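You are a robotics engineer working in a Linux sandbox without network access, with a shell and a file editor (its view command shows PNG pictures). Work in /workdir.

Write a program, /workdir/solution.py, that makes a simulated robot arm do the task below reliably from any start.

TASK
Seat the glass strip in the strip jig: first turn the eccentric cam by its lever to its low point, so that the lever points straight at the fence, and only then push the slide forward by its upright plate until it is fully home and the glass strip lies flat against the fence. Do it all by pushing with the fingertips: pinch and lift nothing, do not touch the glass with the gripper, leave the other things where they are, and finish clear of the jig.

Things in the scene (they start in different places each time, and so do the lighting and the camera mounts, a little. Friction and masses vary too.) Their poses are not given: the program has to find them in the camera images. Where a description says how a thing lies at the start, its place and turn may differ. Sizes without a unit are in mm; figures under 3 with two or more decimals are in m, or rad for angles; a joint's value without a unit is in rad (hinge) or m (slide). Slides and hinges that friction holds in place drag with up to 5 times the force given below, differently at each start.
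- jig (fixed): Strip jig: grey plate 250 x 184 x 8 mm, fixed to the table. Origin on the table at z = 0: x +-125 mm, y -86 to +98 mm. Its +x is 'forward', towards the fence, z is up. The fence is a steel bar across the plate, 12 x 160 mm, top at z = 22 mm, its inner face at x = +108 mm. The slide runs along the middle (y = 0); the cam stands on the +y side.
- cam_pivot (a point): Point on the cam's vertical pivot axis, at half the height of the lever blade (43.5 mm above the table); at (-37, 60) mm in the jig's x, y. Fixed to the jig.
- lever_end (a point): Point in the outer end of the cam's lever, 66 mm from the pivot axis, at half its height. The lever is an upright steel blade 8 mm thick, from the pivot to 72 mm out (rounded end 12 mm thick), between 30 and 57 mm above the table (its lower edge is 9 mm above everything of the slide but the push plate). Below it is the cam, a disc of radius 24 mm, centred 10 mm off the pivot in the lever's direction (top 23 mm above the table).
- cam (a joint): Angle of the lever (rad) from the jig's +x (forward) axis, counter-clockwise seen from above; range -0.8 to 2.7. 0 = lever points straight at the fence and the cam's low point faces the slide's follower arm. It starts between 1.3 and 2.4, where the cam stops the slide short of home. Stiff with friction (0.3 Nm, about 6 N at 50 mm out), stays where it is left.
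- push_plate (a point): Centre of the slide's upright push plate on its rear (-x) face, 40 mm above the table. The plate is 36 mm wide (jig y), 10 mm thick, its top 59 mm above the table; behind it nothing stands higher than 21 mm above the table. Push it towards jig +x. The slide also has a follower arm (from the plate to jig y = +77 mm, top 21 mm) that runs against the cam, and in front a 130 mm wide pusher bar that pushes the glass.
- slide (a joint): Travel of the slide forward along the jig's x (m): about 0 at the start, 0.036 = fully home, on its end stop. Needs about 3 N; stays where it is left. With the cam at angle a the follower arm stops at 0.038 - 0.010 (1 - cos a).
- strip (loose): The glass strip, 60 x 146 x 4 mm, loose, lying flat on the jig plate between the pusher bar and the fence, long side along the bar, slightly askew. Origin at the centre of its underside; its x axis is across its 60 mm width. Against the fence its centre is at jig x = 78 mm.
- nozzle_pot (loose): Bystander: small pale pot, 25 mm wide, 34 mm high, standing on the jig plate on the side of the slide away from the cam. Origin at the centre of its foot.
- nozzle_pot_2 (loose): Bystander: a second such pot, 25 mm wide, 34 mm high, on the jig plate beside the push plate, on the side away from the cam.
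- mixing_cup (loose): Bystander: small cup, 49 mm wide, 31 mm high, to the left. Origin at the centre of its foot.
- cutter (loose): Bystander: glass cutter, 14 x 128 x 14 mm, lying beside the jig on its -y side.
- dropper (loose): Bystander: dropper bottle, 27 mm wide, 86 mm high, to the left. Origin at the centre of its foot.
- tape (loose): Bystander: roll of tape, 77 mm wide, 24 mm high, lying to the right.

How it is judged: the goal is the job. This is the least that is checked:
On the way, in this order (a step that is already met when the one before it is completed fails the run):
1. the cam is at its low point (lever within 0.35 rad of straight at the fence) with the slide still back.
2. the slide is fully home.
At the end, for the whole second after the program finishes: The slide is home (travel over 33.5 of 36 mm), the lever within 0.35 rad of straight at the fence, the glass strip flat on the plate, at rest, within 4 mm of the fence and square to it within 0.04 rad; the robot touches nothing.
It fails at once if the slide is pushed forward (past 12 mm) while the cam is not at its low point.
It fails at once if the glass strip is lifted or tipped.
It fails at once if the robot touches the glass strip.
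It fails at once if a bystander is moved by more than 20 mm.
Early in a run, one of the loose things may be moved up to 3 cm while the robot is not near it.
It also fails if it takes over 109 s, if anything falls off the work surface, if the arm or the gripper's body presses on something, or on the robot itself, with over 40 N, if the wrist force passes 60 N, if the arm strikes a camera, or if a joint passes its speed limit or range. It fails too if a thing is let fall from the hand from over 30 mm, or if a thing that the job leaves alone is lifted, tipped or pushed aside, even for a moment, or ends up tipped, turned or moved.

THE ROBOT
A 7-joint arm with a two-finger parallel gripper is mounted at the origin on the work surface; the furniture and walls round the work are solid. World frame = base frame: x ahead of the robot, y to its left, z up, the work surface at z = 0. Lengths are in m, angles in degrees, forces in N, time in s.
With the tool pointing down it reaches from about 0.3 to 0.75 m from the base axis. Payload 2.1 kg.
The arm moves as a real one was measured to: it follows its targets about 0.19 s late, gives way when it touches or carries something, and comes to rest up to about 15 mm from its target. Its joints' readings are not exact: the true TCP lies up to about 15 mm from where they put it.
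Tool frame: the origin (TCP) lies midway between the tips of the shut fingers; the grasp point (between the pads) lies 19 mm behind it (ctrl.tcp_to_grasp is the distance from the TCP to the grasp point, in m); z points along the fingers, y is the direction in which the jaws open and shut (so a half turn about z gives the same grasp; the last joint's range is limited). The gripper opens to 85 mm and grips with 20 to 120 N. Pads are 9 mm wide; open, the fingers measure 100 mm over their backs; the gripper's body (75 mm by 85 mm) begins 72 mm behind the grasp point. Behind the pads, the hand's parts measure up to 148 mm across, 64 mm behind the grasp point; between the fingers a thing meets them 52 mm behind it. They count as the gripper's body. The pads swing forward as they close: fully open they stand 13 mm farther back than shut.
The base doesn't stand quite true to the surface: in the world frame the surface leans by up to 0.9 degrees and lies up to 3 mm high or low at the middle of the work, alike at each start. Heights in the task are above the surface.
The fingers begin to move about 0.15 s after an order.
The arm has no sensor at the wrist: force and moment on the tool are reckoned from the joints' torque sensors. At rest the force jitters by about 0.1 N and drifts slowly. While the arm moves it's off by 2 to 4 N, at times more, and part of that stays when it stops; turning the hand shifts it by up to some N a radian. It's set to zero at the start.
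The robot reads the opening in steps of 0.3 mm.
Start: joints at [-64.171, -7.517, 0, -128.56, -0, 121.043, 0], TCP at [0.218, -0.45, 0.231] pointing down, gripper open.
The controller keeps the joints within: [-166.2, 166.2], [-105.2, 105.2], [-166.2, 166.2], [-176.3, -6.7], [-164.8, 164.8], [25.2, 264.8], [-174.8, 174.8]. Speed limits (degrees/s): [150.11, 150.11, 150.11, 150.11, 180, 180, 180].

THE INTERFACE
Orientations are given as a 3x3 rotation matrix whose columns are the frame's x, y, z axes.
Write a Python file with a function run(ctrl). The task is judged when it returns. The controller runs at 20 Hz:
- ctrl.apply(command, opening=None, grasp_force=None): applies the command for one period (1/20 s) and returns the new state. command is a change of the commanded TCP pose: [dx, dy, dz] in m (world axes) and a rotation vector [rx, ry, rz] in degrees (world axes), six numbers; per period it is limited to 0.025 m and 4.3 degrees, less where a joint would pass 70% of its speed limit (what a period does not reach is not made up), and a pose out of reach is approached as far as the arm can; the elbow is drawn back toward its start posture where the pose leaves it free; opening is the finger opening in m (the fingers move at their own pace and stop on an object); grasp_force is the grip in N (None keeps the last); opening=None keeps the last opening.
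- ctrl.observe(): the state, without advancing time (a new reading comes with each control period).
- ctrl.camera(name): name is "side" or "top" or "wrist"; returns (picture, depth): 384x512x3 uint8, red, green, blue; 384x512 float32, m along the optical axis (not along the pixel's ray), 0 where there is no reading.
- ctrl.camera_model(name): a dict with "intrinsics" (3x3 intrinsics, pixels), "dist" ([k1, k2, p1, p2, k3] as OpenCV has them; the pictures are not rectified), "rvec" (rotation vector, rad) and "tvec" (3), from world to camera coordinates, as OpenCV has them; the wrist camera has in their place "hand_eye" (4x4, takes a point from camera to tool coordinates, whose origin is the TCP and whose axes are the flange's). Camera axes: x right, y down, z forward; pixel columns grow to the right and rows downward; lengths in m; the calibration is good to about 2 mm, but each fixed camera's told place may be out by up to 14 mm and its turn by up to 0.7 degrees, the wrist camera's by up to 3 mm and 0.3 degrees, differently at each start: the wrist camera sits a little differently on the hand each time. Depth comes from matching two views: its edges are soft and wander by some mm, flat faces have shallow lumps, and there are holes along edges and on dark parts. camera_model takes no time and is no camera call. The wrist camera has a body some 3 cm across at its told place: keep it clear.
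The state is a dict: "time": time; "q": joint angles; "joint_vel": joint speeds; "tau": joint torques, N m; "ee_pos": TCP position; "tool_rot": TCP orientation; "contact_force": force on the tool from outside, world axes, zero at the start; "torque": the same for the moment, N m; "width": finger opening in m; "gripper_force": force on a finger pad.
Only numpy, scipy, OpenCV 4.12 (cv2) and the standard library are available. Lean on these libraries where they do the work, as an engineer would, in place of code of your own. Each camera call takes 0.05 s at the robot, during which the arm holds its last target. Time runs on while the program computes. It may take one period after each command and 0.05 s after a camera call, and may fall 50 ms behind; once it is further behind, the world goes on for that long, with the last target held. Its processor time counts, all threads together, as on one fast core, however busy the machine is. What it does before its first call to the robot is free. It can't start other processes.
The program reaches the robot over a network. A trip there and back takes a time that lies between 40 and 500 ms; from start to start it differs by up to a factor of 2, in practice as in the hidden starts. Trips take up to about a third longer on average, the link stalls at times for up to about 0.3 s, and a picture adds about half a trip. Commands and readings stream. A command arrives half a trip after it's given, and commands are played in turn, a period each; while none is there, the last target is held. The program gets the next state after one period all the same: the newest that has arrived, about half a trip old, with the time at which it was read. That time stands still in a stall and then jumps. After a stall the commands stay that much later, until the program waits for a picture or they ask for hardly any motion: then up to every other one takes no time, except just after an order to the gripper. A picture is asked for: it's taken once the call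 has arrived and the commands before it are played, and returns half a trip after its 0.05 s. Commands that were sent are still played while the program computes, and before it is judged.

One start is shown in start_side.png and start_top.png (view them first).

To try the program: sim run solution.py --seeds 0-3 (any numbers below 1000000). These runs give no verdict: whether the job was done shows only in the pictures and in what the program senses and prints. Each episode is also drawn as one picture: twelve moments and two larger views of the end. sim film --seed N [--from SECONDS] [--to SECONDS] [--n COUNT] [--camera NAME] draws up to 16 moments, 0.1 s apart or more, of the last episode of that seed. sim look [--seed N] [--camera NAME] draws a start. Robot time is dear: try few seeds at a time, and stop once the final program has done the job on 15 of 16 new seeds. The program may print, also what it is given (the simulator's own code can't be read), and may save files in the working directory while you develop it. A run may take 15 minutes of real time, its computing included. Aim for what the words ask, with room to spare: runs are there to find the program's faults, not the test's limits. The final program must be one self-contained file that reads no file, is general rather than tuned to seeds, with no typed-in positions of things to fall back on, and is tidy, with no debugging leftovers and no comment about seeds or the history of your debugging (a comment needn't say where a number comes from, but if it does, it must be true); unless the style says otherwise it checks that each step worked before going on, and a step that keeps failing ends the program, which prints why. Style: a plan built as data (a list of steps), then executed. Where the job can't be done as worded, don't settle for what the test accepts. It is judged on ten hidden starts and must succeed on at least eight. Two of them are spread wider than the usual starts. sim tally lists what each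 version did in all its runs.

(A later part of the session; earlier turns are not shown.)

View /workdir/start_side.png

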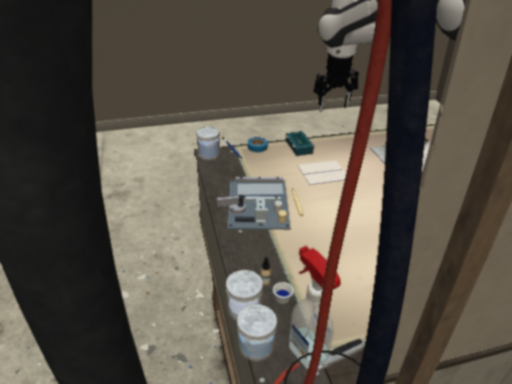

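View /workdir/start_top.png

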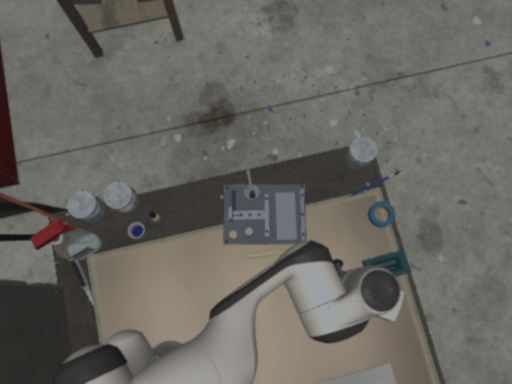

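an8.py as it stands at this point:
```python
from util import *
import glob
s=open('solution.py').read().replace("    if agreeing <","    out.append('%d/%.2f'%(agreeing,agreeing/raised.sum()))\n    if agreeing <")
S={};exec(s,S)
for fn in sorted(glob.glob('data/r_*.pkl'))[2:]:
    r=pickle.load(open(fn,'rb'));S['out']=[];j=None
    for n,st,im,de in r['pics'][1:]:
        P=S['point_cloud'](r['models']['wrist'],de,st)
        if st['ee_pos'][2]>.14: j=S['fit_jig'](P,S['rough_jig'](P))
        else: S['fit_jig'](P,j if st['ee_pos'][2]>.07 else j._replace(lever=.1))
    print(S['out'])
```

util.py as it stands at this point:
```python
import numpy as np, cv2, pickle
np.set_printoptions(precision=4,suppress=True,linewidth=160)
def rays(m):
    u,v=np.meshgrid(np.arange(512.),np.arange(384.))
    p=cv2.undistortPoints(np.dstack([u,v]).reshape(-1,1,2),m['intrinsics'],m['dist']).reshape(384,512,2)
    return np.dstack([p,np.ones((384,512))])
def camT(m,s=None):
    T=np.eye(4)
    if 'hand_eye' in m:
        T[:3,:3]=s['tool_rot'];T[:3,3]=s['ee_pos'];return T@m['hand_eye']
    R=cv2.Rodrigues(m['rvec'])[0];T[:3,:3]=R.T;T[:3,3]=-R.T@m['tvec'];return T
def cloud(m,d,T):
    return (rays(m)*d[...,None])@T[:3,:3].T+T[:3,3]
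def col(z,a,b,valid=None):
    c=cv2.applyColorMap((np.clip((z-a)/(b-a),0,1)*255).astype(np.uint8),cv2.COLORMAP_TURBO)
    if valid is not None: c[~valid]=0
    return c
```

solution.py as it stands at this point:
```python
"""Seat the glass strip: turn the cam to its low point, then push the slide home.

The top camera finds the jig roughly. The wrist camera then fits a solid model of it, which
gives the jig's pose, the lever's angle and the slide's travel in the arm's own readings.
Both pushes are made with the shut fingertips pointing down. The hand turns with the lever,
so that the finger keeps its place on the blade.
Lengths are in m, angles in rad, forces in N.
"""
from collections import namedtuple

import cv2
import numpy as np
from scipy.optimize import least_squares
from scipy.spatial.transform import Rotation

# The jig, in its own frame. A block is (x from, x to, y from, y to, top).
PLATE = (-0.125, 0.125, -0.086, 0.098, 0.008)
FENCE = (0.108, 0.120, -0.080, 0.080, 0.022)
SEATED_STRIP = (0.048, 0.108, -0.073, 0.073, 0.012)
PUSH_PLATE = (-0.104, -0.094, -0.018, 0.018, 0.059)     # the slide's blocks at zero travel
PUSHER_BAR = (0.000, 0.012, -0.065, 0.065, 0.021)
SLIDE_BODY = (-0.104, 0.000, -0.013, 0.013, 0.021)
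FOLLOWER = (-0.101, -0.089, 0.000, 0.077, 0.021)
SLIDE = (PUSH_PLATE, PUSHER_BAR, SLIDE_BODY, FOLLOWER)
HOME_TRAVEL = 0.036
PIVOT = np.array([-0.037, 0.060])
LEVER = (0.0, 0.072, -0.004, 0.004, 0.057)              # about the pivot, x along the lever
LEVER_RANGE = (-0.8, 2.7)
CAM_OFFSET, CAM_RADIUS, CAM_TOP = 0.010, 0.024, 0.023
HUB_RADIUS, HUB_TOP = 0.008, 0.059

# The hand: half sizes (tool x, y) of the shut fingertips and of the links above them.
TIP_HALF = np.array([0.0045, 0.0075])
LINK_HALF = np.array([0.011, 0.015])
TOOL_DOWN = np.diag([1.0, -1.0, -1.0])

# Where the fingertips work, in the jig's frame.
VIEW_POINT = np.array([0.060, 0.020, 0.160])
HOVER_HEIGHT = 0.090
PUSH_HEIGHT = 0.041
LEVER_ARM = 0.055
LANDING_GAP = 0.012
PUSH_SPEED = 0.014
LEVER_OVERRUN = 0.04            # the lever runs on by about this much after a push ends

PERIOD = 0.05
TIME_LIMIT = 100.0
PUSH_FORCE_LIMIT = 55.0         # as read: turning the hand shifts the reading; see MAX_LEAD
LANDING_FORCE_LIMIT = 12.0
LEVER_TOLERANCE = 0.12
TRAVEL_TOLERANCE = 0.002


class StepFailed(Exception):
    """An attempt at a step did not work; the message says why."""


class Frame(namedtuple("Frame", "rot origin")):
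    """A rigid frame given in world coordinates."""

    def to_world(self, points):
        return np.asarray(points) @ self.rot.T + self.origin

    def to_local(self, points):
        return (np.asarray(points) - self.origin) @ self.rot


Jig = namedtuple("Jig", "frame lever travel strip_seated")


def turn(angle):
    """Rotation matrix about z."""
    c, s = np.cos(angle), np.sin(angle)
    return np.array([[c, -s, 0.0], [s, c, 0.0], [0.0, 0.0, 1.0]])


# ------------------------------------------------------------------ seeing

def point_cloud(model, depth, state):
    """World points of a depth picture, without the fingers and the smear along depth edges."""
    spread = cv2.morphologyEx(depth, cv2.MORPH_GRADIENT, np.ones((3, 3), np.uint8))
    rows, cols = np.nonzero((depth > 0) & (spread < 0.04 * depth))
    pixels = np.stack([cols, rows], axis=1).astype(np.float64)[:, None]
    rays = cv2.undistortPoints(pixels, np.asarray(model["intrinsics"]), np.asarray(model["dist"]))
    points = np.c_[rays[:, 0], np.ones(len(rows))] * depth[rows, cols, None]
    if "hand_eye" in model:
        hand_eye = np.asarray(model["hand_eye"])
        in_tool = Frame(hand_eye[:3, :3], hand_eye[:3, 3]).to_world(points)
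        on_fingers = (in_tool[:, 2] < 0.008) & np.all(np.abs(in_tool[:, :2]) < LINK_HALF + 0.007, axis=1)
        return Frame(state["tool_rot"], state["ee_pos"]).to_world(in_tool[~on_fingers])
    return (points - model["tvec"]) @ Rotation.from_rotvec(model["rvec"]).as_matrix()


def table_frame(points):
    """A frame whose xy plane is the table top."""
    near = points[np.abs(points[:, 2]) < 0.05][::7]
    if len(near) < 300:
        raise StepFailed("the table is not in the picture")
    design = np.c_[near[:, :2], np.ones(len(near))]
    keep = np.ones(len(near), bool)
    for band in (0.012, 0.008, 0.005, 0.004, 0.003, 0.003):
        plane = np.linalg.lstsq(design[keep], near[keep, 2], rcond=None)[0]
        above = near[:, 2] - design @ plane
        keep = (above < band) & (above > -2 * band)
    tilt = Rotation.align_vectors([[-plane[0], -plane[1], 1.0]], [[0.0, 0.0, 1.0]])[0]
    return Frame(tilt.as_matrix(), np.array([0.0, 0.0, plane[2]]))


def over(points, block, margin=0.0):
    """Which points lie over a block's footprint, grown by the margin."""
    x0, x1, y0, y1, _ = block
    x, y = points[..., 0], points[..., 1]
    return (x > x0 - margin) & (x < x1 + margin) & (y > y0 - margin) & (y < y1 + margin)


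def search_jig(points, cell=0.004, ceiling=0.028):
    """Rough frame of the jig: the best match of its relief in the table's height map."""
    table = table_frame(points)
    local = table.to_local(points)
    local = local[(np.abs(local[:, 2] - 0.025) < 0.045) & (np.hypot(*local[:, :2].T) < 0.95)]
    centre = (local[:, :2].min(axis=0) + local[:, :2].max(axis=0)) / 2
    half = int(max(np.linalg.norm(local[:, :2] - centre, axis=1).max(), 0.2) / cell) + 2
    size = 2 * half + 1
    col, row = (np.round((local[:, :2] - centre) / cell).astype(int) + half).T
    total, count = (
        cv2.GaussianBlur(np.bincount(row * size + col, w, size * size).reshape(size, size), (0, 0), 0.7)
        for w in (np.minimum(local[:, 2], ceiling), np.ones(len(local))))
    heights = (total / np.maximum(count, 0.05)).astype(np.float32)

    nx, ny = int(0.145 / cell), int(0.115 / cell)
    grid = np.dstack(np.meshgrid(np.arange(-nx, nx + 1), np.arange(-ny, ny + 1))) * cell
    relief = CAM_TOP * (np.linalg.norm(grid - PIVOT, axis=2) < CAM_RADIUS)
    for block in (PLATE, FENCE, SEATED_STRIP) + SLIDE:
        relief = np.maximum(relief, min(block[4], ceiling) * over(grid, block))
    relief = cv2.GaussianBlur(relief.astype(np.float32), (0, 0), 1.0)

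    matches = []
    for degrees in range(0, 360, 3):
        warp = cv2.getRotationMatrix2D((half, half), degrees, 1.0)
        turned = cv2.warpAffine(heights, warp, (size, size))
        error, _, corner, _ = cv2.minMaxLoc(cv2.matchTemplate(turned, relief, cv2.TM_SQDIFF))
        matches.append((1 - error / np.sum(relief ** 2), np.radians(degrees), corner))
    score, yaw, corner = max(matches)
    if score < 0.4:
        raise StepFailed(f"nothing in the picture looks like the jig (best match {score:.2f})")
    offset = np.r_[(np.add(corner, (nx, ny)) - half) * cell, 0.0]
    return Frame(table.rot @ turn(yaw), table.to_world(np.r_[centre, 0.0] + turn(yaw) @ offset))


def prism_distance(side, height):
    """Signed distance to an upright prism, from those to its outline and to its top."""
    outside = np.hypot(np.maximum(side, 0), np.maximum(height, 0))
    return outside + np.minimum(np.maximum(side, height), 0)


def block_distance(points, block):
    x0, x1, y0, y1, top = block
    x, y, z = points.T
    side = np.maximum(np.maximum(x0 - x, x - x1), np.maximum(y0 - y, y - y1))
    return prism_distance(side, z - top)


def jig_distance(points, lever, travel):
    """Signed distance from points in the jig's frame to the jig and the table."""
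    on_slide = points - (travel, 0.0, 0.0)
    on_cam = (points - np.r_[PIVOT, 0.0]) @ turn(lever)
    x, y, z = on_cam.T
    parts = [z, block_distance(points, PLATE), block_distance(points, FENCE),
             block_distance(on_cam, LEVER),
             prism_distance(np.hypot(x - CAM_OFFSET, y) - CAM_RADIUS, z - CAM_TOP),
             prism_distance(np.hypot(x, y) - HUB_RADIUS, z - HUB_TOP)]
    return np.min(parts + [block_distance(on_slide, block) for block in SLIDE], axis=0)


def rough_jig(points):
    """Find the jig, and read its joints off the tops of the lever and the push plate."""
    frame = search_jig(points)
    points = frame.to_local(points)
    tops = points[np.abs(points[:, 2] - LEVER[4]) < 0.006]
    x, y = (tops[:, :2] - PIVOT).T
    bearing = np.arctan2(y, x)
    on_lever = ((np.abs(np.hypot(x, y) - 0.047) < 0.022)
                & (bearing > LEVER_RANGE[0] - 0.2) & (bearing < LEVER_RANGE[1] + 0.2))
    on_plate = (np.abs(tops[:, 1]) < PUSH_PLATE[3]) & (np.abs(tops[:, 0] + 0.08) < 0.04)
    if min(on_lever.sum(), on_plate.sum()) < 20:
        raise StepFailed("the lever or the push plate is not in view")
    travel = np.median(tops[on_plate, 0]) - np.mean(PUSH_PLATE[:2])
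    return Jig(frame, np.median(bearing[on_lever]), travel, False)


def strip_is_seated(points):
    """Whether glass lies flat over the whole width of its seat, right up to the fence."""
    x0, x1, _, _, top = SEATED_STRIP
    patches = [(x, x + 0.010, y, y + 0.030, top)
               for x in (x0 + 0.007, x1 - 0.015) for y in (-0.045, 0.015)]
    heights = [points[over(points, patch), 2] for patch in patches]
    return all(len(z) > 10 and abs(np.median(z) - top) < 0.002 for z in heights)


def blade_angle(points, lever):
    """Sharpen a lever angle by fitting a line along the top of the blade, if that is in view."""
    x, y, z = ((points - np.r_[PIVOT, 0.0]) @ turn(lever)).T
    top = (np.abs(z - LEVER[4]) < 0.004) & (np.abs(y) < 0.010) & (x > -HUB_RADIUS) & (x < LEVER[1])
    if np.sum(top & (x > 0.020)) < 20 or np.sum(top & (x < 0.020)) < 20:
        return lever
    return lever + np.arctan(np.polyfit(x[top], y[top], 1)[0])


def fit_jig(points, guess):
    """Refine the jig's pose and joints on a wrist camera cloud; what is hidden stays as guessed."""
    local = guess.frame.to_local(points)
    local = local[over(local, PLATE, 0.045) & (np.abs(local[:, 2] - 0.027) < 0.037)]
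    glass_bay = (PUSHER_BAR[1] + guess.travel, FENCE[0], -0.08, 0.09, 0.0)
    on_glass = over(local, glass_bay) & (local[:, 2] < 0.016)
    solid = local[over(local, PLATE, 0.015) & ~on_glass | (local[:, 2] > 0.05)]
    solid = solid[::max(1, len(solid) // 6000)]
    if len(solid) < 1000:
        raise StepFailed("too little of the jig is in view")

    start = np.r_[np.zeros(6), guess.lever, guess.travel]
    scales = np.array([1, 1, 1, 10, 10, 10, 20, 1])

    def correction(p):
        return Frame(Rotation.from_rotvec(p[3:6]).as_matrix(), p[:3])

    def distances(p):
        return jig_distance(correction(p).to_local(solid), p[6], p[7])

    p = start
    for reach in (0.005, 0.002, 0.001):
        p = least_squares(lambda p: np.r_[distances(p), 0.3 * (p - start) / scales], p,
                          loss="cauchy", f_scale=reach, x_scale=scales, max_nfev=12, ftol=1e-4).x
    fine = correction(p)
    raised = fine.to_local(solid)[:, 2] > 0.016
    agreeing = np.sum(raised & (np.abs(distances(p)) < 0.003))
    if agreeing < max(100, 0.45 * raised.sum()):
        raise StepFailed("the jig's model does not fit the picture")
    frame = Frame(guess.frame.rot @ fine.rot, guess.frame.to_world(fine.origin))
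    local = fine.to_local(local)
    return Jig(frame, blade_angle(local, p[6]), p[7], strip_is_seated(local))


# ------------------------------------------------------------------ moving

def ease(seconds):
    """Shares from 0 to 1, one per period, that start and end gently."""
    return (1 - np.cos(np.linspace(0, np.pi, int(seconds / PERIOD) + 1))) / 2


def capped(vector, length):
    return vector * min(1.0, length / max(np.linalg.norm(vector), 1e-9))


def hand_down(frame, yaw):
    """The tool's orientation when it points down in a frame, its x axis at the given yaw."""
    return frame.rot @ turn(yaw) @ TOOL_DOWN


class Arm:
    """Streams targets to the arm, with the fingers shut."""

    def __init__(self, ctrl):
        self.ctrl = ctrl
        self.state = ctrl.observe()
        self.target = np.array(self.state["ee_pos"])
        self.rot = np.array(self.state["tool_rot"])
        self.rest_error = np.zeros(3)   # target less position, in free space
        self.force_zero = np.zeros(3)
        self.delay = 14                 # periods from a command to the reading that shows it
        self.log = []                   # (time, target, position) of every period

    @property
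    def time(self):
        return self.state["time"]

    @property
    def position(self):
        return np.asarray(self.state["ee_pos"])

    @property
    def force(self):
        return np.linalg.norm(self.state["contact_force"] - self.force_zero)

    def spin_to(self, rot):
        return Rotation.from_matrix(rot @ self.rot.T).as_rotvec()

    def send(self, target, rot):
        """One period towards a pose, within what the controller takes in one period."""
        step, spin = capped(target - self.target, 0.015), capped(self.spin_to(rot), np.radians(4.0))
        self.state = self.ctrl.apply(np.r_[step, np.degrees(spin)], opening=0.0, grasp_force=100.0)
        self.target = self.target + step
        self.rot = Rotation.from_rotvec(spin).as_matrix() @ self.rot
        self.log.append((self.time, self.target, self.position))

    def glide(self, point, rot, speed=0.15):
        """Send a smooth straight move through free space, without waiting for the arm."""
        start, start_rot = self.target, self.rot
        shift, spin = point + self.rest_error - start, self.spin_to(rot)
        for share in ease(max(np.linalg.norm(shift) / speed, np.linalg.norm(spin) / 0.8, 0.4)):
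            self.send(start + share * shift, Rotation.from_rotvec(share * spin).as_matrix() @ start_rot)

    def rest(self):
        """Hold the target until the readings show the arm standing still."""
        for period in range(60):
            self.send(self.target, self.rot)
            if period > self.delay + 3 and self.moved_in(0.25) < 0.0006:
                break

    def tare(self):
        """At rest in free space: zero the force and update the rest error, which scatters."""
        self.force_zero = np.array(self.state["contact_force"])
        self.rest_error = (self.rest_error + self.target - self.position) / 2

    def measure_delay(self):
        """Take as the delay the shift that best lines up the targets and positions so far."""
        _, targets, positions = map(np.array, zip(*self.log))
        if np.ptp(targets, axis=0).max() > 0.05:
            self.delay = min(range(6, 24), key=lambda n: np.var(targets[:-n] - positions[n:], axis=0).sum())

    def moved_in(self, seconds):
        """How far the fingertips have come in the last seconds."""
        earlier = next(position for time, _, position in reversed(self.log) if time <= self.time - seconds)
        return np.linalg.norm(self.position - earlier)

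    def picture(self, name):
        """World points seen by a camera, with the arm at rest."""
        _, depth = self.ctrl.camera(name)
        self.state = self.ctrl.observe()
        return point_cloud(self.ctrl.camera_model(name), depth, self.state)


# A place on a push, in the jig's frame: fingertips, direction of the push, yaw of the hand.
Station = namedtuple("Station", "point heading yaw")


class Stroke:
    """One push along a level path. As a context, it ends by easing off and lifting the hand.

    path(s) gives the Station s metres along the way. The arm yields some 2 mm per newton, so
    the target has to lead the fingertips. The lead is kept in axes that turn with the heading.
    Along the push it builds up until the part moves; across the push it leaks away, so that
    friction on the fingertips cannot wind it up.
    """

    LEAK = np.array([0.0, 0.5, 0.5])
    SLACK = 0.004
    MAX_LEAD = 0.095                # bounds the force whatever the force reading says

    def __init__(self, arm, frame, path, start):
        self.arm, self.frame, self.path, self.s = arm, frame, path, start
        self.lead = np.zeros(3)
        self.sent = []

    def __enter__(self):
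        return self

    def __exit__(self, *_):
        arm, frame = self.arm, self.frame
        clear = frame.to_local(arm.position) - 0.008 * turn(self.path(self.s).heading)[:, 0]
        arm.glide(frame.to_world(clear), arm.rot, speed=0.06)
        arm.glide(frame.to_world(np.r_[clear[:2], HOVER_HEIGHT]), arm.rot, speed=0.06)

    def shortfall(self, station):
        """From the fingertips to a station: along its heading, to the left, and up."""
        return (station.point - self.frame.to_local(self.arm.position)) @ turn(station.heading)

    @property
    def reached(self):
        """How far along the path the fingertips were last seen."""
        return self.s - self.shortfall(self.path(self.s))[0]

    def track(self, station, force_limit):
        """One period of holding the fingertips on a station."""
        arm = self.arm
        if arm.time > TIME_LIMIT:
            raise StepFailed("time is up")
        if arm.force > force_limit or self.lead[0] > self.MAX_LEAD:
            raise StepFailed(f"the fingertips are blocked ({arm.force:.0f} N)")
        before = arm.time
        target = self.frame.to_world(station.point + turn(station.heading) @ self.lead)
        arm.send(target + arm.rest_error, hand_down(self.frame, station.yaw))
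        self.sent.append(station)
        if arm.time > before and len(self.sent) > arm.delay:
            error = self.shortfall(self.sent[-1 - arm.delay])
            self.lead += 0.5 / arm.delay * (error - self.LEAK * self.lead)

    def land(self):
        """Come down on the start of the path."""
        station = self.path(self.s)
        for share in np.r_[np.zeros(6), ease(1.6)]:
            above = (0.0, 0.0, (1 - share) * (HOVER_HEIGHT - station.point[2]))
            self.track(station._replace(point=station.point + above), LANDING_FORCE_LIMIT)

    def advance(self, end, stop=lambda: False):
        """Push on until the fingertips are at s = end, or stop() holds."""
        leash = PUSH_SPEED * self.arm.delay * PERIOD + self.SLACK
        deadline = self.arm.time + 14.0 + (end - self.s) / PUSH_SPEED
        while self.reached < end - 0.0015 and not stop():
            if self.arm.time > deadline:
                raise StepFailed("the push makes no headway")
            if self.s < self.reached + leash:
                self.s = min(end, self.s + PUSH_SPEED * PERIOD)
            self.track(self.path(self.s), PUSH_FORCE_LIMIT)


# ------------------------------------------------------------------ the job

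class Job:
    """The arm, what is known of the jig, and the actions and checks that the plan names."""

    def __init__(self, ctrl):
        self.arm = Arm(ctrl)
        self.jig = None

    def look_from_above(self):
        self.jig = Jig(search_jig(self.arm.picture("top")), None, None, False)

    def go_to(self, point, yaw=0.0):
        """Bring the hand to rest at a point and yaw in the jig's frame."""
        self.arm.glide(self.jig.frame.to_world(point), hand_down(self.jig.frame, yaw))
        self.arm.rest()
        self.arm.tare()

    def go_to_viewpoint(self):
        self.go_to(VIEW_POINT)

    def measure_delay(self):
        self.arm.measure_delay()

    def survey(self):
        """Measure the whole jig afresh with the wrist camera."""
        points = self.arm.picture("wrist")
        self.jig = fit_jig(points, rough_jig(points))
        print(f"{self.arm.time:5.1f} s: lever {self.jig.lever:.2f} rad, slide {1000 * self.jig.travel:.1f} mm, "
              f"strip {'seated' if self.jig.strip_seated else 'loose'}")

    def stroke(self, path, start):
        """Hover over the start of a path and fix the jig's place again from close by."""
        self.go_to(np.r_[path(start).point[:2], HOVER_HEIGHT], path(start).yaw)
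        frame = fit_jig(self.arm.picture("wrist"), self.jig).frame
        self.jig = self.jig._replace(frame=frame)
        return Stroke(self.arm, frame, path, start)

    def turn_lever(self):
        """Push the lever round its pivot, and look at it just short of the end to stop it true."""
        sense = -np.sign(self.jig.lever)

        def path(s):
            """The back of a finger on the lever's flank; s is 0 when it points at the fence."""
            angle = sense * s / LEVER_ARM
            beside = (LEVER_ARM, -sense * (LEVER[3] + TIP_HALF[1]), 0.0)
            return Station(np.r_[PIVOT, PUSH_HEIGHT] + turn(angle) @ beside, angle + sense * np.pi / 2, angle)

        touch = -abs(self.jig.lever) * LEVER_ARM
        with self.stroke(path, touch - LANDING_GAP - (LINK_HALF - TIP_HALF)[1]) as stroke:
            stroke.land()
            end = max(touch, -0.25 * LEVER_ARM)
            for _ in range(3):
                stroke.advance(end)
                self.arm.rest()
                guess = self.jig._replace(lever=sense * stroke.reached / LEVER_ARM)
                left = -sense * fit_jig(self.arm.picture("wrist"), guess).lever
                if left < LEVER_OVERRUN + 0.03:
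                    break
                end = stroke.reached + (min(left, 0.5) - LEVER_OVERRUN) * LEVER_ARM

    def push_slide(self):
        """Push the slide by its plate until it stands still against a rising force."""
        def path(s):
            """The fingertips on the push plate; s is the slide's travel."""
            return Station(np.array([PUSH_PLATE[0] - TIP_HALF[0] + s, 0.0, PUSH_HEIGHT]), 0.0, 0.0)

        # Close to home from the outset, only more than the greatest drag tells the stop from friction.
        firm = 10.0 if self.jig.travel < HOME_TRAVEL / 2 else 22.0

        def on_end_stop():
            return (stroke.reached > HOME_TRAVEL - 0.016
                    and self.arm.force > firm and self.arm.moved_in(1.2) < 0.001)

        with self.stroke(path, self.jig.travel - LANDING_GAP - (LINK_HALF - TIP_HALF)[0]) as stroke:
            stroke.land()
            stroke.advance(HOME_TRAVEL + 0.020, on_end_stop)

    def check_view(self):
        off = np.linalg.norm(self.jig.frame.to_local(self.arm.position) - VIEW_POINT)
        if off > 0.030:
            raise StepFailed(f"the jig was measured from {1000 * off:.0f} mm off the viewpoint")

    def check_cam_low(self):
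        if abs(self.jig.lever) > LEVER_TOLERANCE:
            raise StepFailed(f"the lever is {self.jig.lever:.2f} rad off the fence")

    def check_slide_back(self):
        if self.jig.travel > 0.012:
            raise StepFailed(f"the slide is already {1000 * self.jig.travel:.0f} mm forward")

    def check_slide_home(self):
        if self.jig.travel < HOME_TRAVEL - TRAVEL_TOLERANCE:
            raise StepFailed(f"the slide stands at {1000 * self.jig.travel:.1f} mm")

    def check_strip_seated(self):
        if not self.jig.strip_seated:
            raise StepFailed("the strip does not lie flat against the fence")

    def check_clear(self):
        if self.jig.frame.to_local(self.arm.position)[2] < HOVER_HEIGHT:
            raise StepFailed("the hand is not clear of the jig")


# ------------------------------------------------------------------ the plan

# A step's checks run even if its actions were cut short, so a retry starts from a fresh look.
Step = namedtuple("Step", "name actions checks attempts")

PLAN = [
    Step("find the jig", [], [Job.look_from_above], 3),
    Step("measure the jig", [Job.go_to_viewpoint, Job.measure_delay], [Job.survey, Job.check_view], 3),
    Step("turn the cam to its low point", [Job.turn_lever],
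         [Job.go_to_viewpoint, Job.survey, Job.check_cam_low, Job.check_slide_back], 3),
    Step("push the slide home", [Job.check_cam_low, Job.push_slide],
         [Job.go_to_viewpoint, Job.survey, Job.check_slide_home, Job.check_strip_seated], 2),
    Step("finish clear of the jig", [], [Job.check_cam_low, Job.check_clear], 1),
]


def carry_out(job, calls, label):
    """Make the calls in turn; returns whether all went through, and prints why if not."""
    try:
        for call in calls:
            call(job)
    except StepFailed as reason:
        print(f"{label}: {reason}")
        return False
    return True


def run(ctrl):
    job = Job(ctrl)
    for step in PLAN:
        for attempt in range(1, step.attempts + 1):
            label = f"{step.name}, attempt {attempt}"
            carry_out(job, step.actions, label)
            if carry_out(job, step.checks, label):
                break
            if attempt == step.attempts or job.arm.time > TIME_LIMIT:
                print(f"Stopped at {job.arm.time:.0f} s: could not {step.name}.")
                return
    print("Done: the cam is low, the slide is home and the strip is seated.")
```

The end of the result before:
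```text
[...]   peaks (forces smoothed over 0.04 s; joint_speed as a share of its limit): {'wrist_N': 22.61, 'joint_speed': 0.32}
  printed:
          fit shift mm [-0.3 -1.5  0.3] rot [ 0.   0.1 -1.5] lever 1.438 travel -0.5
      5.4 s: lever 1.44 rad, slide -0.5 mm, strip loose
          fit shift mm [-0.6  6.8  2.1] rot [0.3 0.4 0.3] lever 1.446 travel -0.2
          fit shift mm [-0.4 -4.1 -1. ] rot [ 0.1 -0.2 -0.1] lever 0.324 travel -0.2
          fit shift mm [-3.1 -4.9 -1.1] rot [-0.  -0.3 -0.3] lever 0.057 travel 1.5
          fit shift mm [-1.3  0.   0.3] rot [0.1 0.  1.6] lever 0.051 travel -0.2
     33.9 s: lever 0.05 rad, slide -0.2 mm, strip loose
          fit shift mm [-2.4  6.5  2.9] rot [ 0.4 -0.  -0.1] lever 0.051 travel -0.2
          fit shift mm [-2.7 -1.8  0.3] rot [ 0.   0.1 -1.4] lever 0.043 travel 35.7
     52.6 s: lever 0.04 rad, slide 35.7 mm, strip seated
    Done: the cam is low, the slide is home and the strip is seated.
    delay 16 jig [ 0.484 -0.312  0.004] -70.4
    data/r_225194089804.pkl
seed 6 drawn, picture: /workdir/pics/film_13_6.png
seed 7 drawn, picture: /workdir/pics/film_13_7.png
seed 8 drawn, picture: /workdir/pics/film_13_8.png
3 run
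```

```bash
cd /workdir; python3 - <<'E'
s=open('solution.py').read()
a="""    raised = fine.to_local(solid)[:, 2] > 0.016
"""
b="""    _, y, z = fine.to_local(solid).T
    raised = (z > 0.016) & (y > PUSH_PLATE[2])          # leaves out the side where the pots stand
"""
assert a in s
open('solution.py','w').write(s.replace(a,b))
E
python3 an8.py; sim run solution.py --seeds 100-107
```

```text
['1379/0.98', '1658/0.99', '1442/0.97', '1355/0.97', '1402/0.98', '561/0.89', '1015/0.98']
['1312/0.98', '1490/0.98', '1589/0.99', '1478/0.96', '1450/0.97', '1444/0.98', '584/0.91', '1030/0.98']
['1443/0.98', '1574/0.99', '1554/0.97', '1544/0.97', '1396/0.98', '434/0.85', '1211/0.98']
['1277/0.97', '1482/0.98', '1541/0.96', '1468/0.96', '1355/0.97', '445/0.83', '1022/0.98']
['1523/0.98', '1540/0.98', '1544/0.97', '1489/0.97', '1327/0.97', '427/0.86', '1009/0.98']
['1496/0.98', '1427/0.98', '1610/0.98', '1553/0.97', '1469/0.96', '1411/0.97', '894/0.90', '1028/0.98']
['1448/0.98', '1618/0.98', '1592/0.96', '1435/0.97', '1483/0.98', '427/0.83', '1043/0.98']
['1401/0.98', '1623/0.98', '1566/0.97', '1535/0.96', '1404/0.97', '427/0.87', '1052/0.98']
['1428/0.98', '1660/0.98', '1519/0.97', '1480/0.96', '1450/0.98', '448/0.86', '1018/0.98']
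seed 100: ran (50.44 s, 1.92 s of it while the program computed)
  peaks (forces smoothed over 0.04 s; joint_speed as a share of its limit): {'wrist_N': 16.62, 'joint_speed': 0.32}
  printed:
      4.6 s: lever 1.60 rad, slide 0.9 mm, strip loose
     31.8 s: lever 0.03 rad, slide 0.9 mm, strip loose
     48.6 s: lever 0.02 rad, slide 35.5 mm, strip seated
    Done: the cam is low, the slide is home and the strip is seated.
seed 101: ran (57.08 s, 1.79 s of it while the program computed)
  peaks (forces smoothed over 0.04 s; joint_speed as a share of its limit): {'wrist_N': 17.57, 'joint_speed': 0.35}
  printed:
      5.6 s: lever 2.35 rad, slide 2.0 mm, strip loose
     37.9 s: lever 0.02 rad, slide 1.4 mm, strip loose
     55.3 s: lever 0.02 rad, slide 35.6 mm, strip seated
    Done: the cam is low, the slide is home and the strip is seated.
seed 102: ran (61.3 s, 1.85 s of it while the program computed)
  peaks (forces smoothed over 0.04 s; joint_speed as a share of its limit): {'wrist_N': 23.3, 'joint_speed': 0.35}
  printed:
      5.4 s: lever 2.39 rad, slide 0.3 mm, strip loose
     39.8 s: lever 0.01 rad, slide -0.1 mm, strip loose
     59.4 s: lever 0.01 rad, slide 35.7 mm, strip seated
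    Done: the cam is low, the slide is home and the strip is seated.
seed 103: ran (55.32 s, 2.08 s of it while the program computed)
  peaks (forces smoothed over 0.04 s; joint_speed as a share of its limit): {'wrist_N': 23.94, 'joint_speed': 0.33}
  printed:
      4.9 s: lever 1.60 rad, slide 1.0 mm, strip loose
    measure the jig, attempt 1: the jig was measured from 36 mm off the viewpoint
      7.7 s: lever 1.58 rad, slide 0.5 mm, strip loose
     35.9 s: lever 0.03 rad, slide 0.7 mm, strip loose
     53.6 s: lever 0.04 rad, slide 35.6 mm, strip seated
    Done: the cam is low, the slide is home and the strip is seated.
seed 104: ran (56.67 s, 2.17 s of it while the program computed)
  peaks (forces smoothed over 0.04 s; joint_speed as a share of its limit): {'wrist_N': 20.7, 'joint_speed': 0.34}
  printed:
      4.8 s: lever 1.72 rad, slide 0.9 mm, strip loose
    measure the jig, attempt 1: the jig was measured from 37 mm off the viewpoint
      7.5 s: lever 1.72 rad, slide 0.5 mm, strip loose
     36.6 s: lever 0.03 rad, slide 0.9 mm, strip loose
     54.8 s: lever 0.04 rad, slide 35.6 mm, strip seated
    Done: the cam is low, the slide is home and the strip is seated.
seed 105: ran (56.84 s, 1.71 s of it while the program computed)
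  peaks (forces smoothed over 0.04 s; joint_speed as a share of its limit): {'wrist_N': 21.78, 'joint_speed': 0.34}
  printed:
      5.4 s: lever 1.97 rad, slide 0.3 mm, strip loose
     36.6 s: lever 0.03 rad, slide 0.5 mm, strip loose
     55.1 s: lever 0.03 rad, slide 35.2 mm, strip seated
    Done: the cam is low, the slide is home and the strip is seated.
seed 106: ran (54.79 s, 1.82 s of it while the program computed)
  peaks (forces smoothed over 0.04 s; joint_speed as a share of its limit): {'wrist_N': 22.69, 'joint_speed': 0.32}
  printed:
      5.0 s: lever 1.51 rad, slide -0.3 mm, strip loose
     34.6 s: lever 0.08 rad, slide -0.3 mm, strip loose
     53.0 s: lever 0.07 rad, slide 35.7 mm, strip seated
    Done: the cam is low, the slide is home and the strip is seated.
seed 107: ran (49.83 s, 1.89 s of it while the program computed)
  peaks (forces smoothed over 0.04 s; joint_speed as a share of its limit): {'wrist_N': 23.42, 'joint_speed': 0.32}
  printed:
      4.5 s: lever 1.45 rad, slide -0.0 mm, strip loose
     30.1 s: lever 0.05 rad, slide -1.0 mm, strip loose
     48.1 s: lever 0.04 rad, slide 35.7 mm, strip seated
    Done: the cam is low, the slide is home and the strip is seated.
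seed 100 drawn, picture: /workdir/pics/film_21_100.png
seed 101 drawn, picture: /workdir/pics/film_21_101.png
seed 102 drawn, picture: /workdir/pics/film_21_102.png
seed 103 drawn, picture: /workdir/pics/film_21_103.png
seed 104 drawn, picture: /workdir/pics/film_21_104.png
seed 105 drawn, picture: /workdir/pics/film_21_105.png
seed 106 drawn, picture: /workdir/pics/film_21_106.png
seed 107 drawn, picture: /workdir/pics/film_21_107.png
8 run
```

```bash
cd /workdir; python3 - <<'E'
import cv2,numpy as np
t=[cv2.imread(f'pics/film_21_{s}.png')[675:,:600][:330,120:480] for s in range(100,108)]
t=[cv2.resize(np.clip(255*(x/255.)**.75,0,255).astype('u1'),None,fx=1.35,fy=1.35,interpolation=cv2.INTER_CUBIC) for x in t]
cv2.imwrite('m.png',np.vstack([np.hstack(t[:4]),np.hstack(t[4:])]))
from util import *;import solution as S,glob
for fn in sorted(glob.glob('data/r_*.pkl'))[2:]:
    r=pickle.load(open(fn,'rb'));o=[]
    for n,st,im,de in (r['pics'][1],r['pics'][-1]):
        P=S.point_cloud(r['models']['wrist'],de,st);L=S.fit_jig(P,S.rough_jig(P)).frame.to_local(P)
        k=L[(abs(L[:,2]-.042)<.003)&(L[:,1]<-.024)&(L[:,1]>-.1)&(abs(L[:,0])<.13)][:,:2].astype('f4')
        c=cv2.kmeans(k,2,None,(3,20,1e-5),3,cv2.KMEANS_PP_CENTERS)[2];o.append(c[np.argsort(c[:,0])])
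    Ls=r['log'];F=S.Frame(*Ls[-1][3]);p=F.to_local([l[0]['ee_pos'] for l in Ls])
    print((o[0]*1e3).round(0).ravel(),'moved',(np.linalg.norm(o[1]-o[0],axis=1)*1e3).round(1),'min tip z',round(p[:,2].min()*1e3,1))
E
sim film --seed 102 --from 12 --to 58 --n 16 --camera wrist
```

View /workdir/m.png

```text
[-81. -66. -36. -44.] moved [0.5 0.5] min tip z 39.2
[-89. -61. -37. -59.] moved [0.2 1.1] min tip z 39.7
[-88. -59. -48. -44.] moved [0.9 0.5] min tip z 39.1
[-87. -61. -43. -49.] moved [1.  0.7] min tip z 38.4
[-87. -61. -31. -57.] moved [0.3 0.4] min tip z 39.7
[-87. -60. -27. -50.] moved [1.2 1.3] min tip z 39.2
[-91. -63. -30. -52.] moved [0.8 0.8] min tip z 36.8
[-94. -59. -34. -57.] moved [0.7 1.1] min tip z 37.6
[-92. -66. -47. -52.] moved [1.3 0.3] min tip z 40.5
picture: /workdir/pics/part_0_102.png
```

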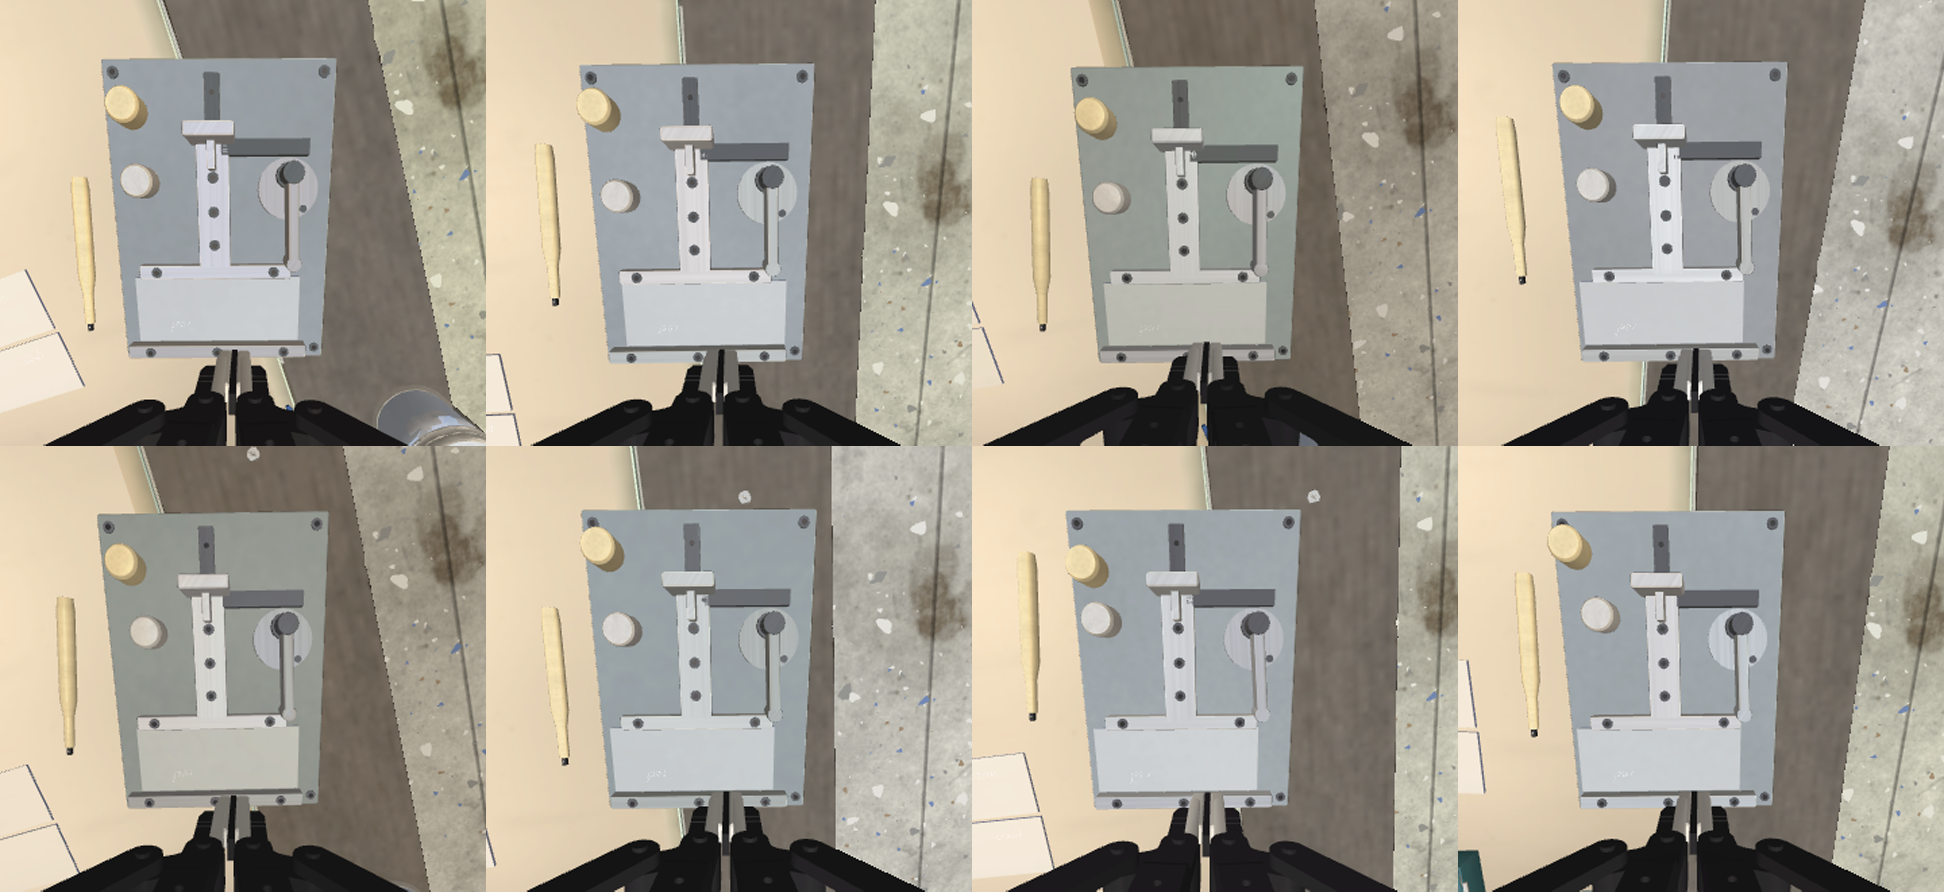

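View /workdir/pics/part_0_102.png

```bash
cd /workdir; sim run solution.py --seeds 108-115 | tee out.txt; python3 - <<'E'
import cv2,numpy as np,re
t=[cv2.imread(f)[675:,:600][:330,120:480] for f in re.findall(r'/workdir/pics/\S+png',open('out.txt').read())]
t=[cv2.resize(np.clip(255*(x/255.)**.75,0,255).astype('u1'),None,fx=1.35,fy=1.35,interpolation=cv2.INTER_CUBIC) for x in t]
cv2.imwrite('m.png',np.vstack([np.hstack(t[:4]),np.hstack(t[4:])]))
E
sim tally
```

View /workdir/m.png

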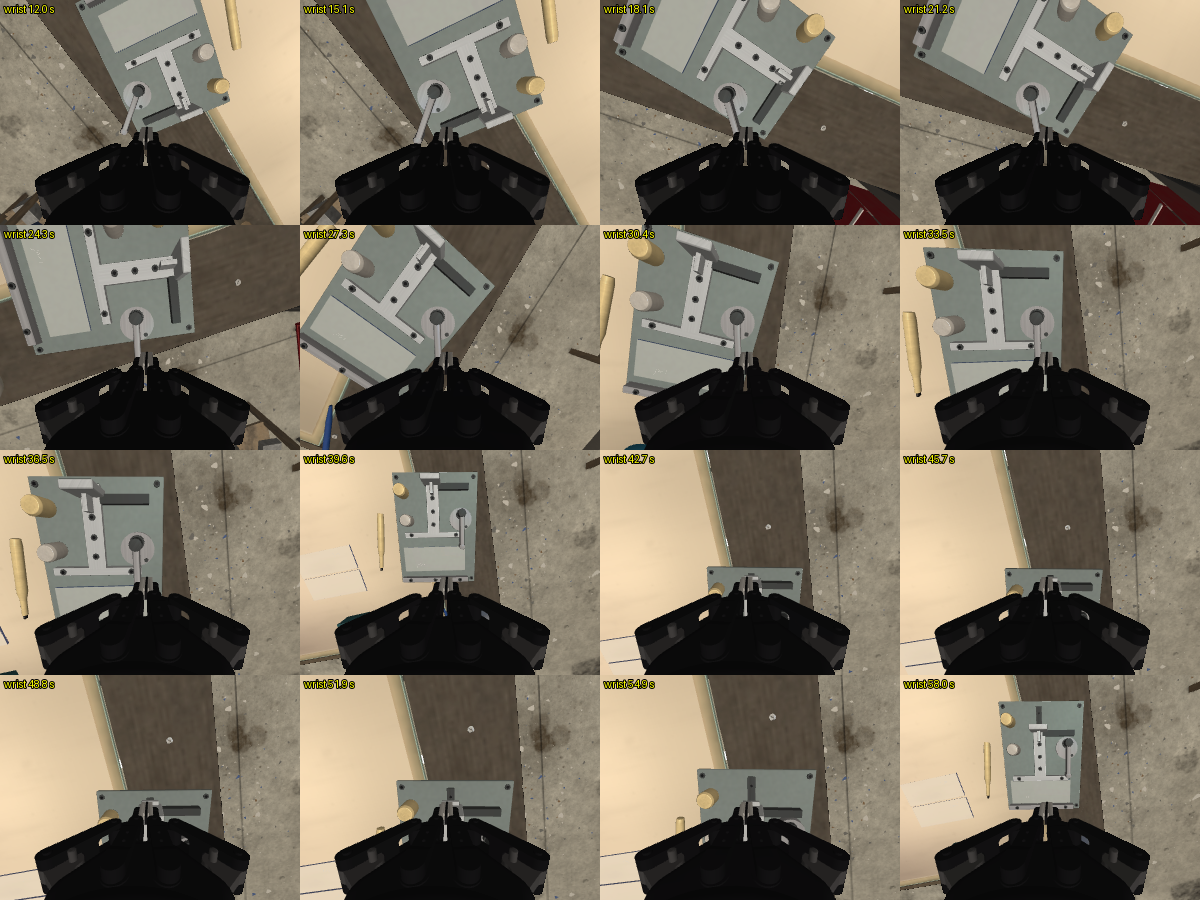

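```text
seed 108: ran (50.56 s, 1.78 s of it while the program computed)
  peaks (forces smoothed over 0.04 s; joint_speed as a share of its limit): {'wrist_N': 25.27, 'joint_speed': 0.33}
  printed:
      4.4 s: lever 1.70 rad, slide -0.2 mm, strip loose
     31.3 s: lever 0.05 rad, slide -0.7 mm, strip loose
     48.9 s: lever 0.03 rad, slide 35.6 mm, strip seated
    Done: the cam is low, the slide is home and the strip is seated.
seed 109: ran (54.16 s, 1.84 s of it while the program computed)
  peaks (forces smoothed over 0.04 s; joint_speed as a share of its limit): {'wrist_N': 21.96, 'joint_speed': 0.34}
  printed:
      5.3 s: lever 1.84 rad, slide -0.2 mm, strip loose
     33.4 s: lever 0.03 rad, slide -0.5 mm, strip loose
     52.3 s: lever 0.03 rad, slide 35.5 mm, strip seated
    Done: the cam is low, the slide is home and the strip is seated.
seed 110: ran (57.73 s, 2.07 s of it while the program computed)
  peaks (forces smoothed over 0.04 s; joint_speed as a share of its limit): {'wrist_N': 23.95, 'joint_speed': 0.32}
  printed:
      5.4 s: lever 1.35 rad, slide 2.2 mm, strip loose
    measure the jig, attempt 1: the jig was measured from 33 mm off the viewpoint
      8.5 s: lever 1.35 rad, slide 2.3 mm, strip loose
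     36.7 s: lever 0.02 rad, slide 2.3 mm, strip loose
     55.9 s: lever 0.03 rad, slide 35.7 mm, strip seated
    Done: the cam is low, the slide is home and the strip is seated.
seed 111: ran (55.13 s, 1.77 s of it while the program computed)
  peaks (forces smoothed over 0.04 s; joint_speed as a share of its limit): {'wrist_N': 23.36, 'joint_speed': 0.34}
  printed:
      6.2 s: lever 2.15 rad, slide -0.8 mm, strip loose
     34.8 s: lever 0.02 rad, slide -0.4 mm, strip loose
     53.4 s: lever 0.02 rad, slide 35.9 mm, strip seated
    Done: the cam is low, the slide is home and the strip is seated.
seed 112: ran (56.0 s, 1.87 s of it while the program computed)
  peaks (forces smoothed over 0.04 s; joint_speed as a share of its limit): {'wrist_N': 23.43, 'joint_speed': 0.34}
  printed:
      5.0 s: lever 1.73 rad, slide -0.8 mm, strip loose
     35.2 s: lever 0.04 rad, slide -1.4 mm, strip loose
     54.2 s: lever 0.03 rad, slide 35.9 mm, strip seated
    Done: the cam is low, the slide is home and the strip is seated.
seed 113: ran (56.4 s, 1.88 s of it while the program computed)
  peaks (forces smoothed over 0.04 s; joint_speed as a share of its limit): {'wrist_N': 23.48, 'joint_speed': 0.35}
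  printed:
      4.7 s: lever 2.19 rad, slide 1.0 mm, strip loose
     36.4 s: lever 0.00 rad, slide 1.1 mm, strip loose
     54.7 s: lever 0.01 rad, slide 35.6 mm, strip seated
    Done: the cam is low, the slide is home and the strip is seated.
seed 114: ran (54.92 s, 1.99 s of it while the program computed)
  peaks (forces smoothed over 0.04 s; joint_speed as a share of its limit): {'wrist_N': 23.58, 'joint_speed': 0.34}
  printed:
      4.7 s: lever 2.09 rad, slide 0.2 mm, strip loose
     35.4 s: lever 0.02 rad, slide 0.1 mm, strip loose
     53.1 s: lever 0.01 rad, slide 35.5 mm, strip seated
    Done: the cam is low, the slide is home and the strip is seated.
seed 115: ran (49.52 s, 1.84 s of it while the program computed)
  peaks (forces smoothed over 0.04 s; joint_speed as a share of its limit): {'wrist_N': 22.08, 'joint_speed': 0.32}
  printed:
      5.2 s: lever 1.48 rad, slide 1.3 mm, strip loose
     30.3 s: lever 0.05 rad, slide 1.6 mm, strip loose
     47.8 s: lever 0.05 rad, slide 35.7 mm, strip seated
    Done: the cam is low, the slide is home and the strip is seated.
seed 108 drawn, picture: /workdir/pics/film_29_108.png
seed 109 drawn, picture: /workdir/pics/film_29_109.png
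seed 110 drawn, picture: /workdir/pics/film_29_110.png
seed 111 drawn, picture: /workdir/pics/film_29_111.png
seed 112 drawn, picture: /workdir/pics/film_29_112.png
seed 113 drawn, picture: /workdir/pics/film_29_113.png
seed 114 drawn, picture: /workdir/pics/film_29_114.png
seed 115 drawn, picture: /workdir/pics/film_29_115.png
8 run
version 1, probe0.py: 1 runs, on seeds 0; peak wrist force 0 N, highest fall 0 mm, largest shift of a thing to be left alone 0 mm
version 2, probe1.py: 1 runs, on seeds 0; peak wrist force 1 N, highest fall 0 mm, largest shift of a thing to be left alone 0 mm
version 3, dev.py: 1 runs, on seeds 0; peak wrist force 50 N, highest fall 0 mm, largest shift of a thing to be left alone 0 mm
version 4, dev.py: 1 runs, on seeds 0; peak wrist force 31 N, highest fall 0 mm, largest shift of a thing to be left alone 0 mm
version 5, dev.py: 2 runs, on seeds 0-1; peak wrist force 25 N, highest fall 0 mm, largest shift of a thing to be left alone 0 mm
version 6, dev.py: 4 runs, on seeds 2-5; peak wrist force 23 N, highest fall 0 mm, largest shift of a thing to be left alone 0 mm
version 7, dev.py: 3 runs, on seeds 6-8; peak wrist force 23 N, highest fall 0 mm, largest shift of a thing to be left alone 0 mm
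version 8, solution.py as it stands: 16 runs, on seeds 100-115; peak wrist force 25 N, highest fall 0 mm, largest shift of a thing to be left alone 0 mm
```

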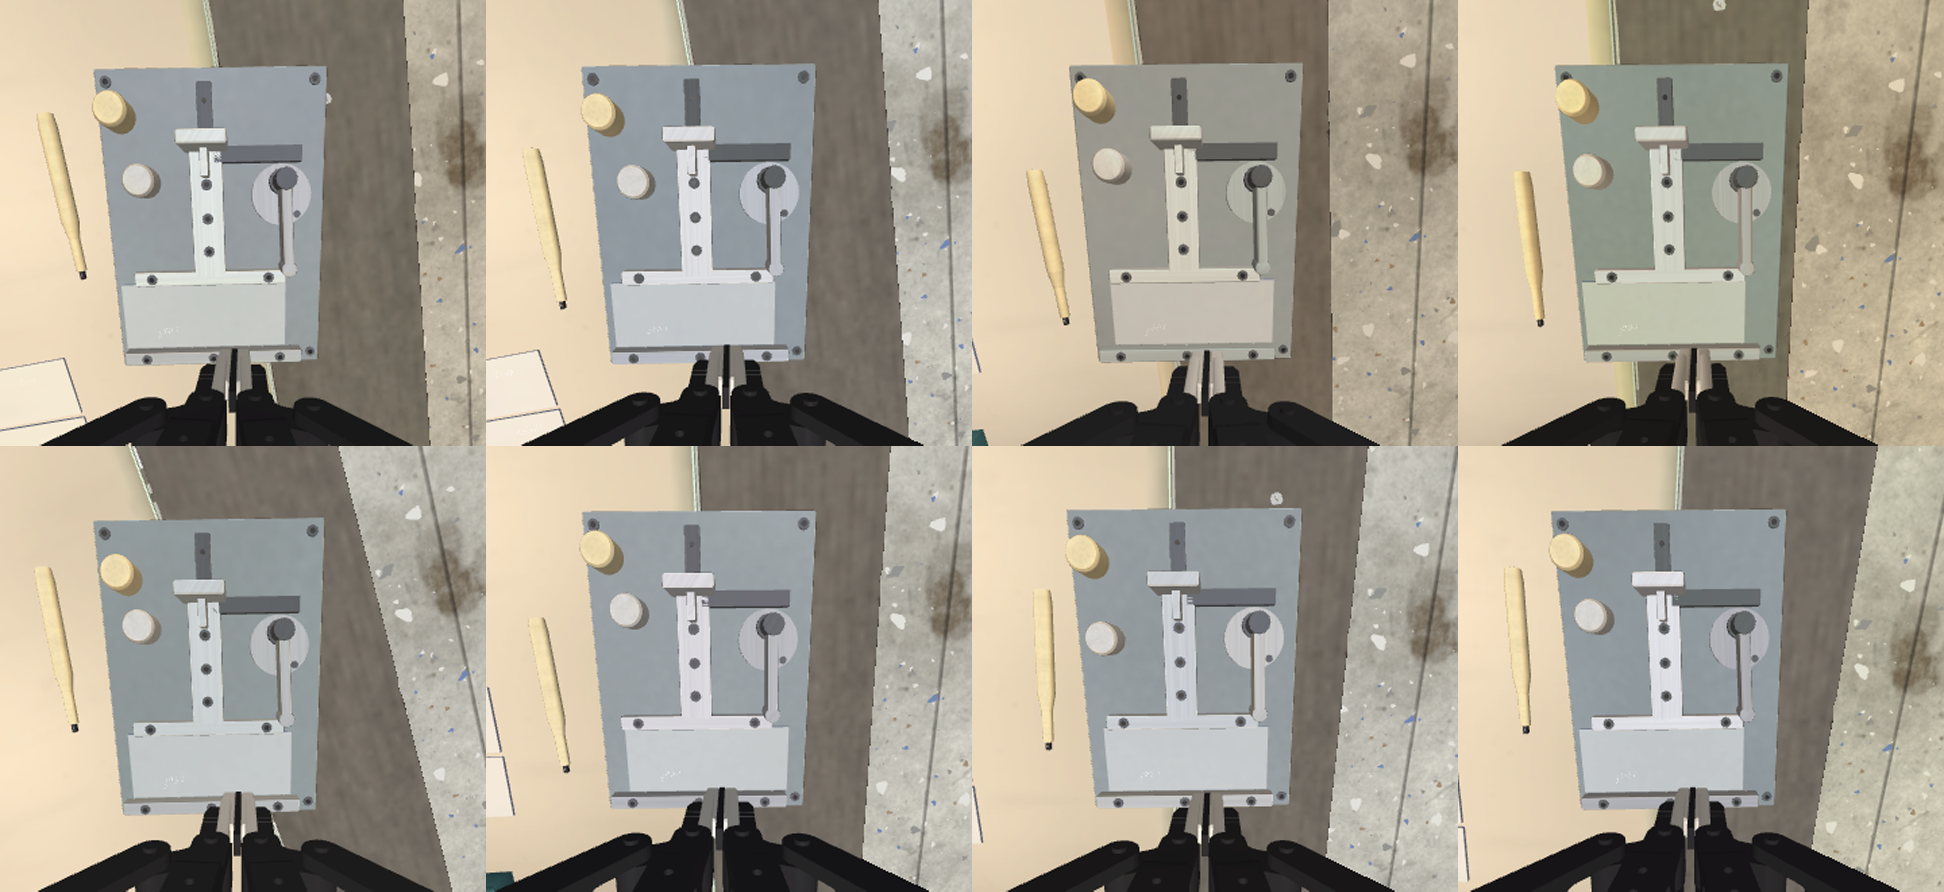

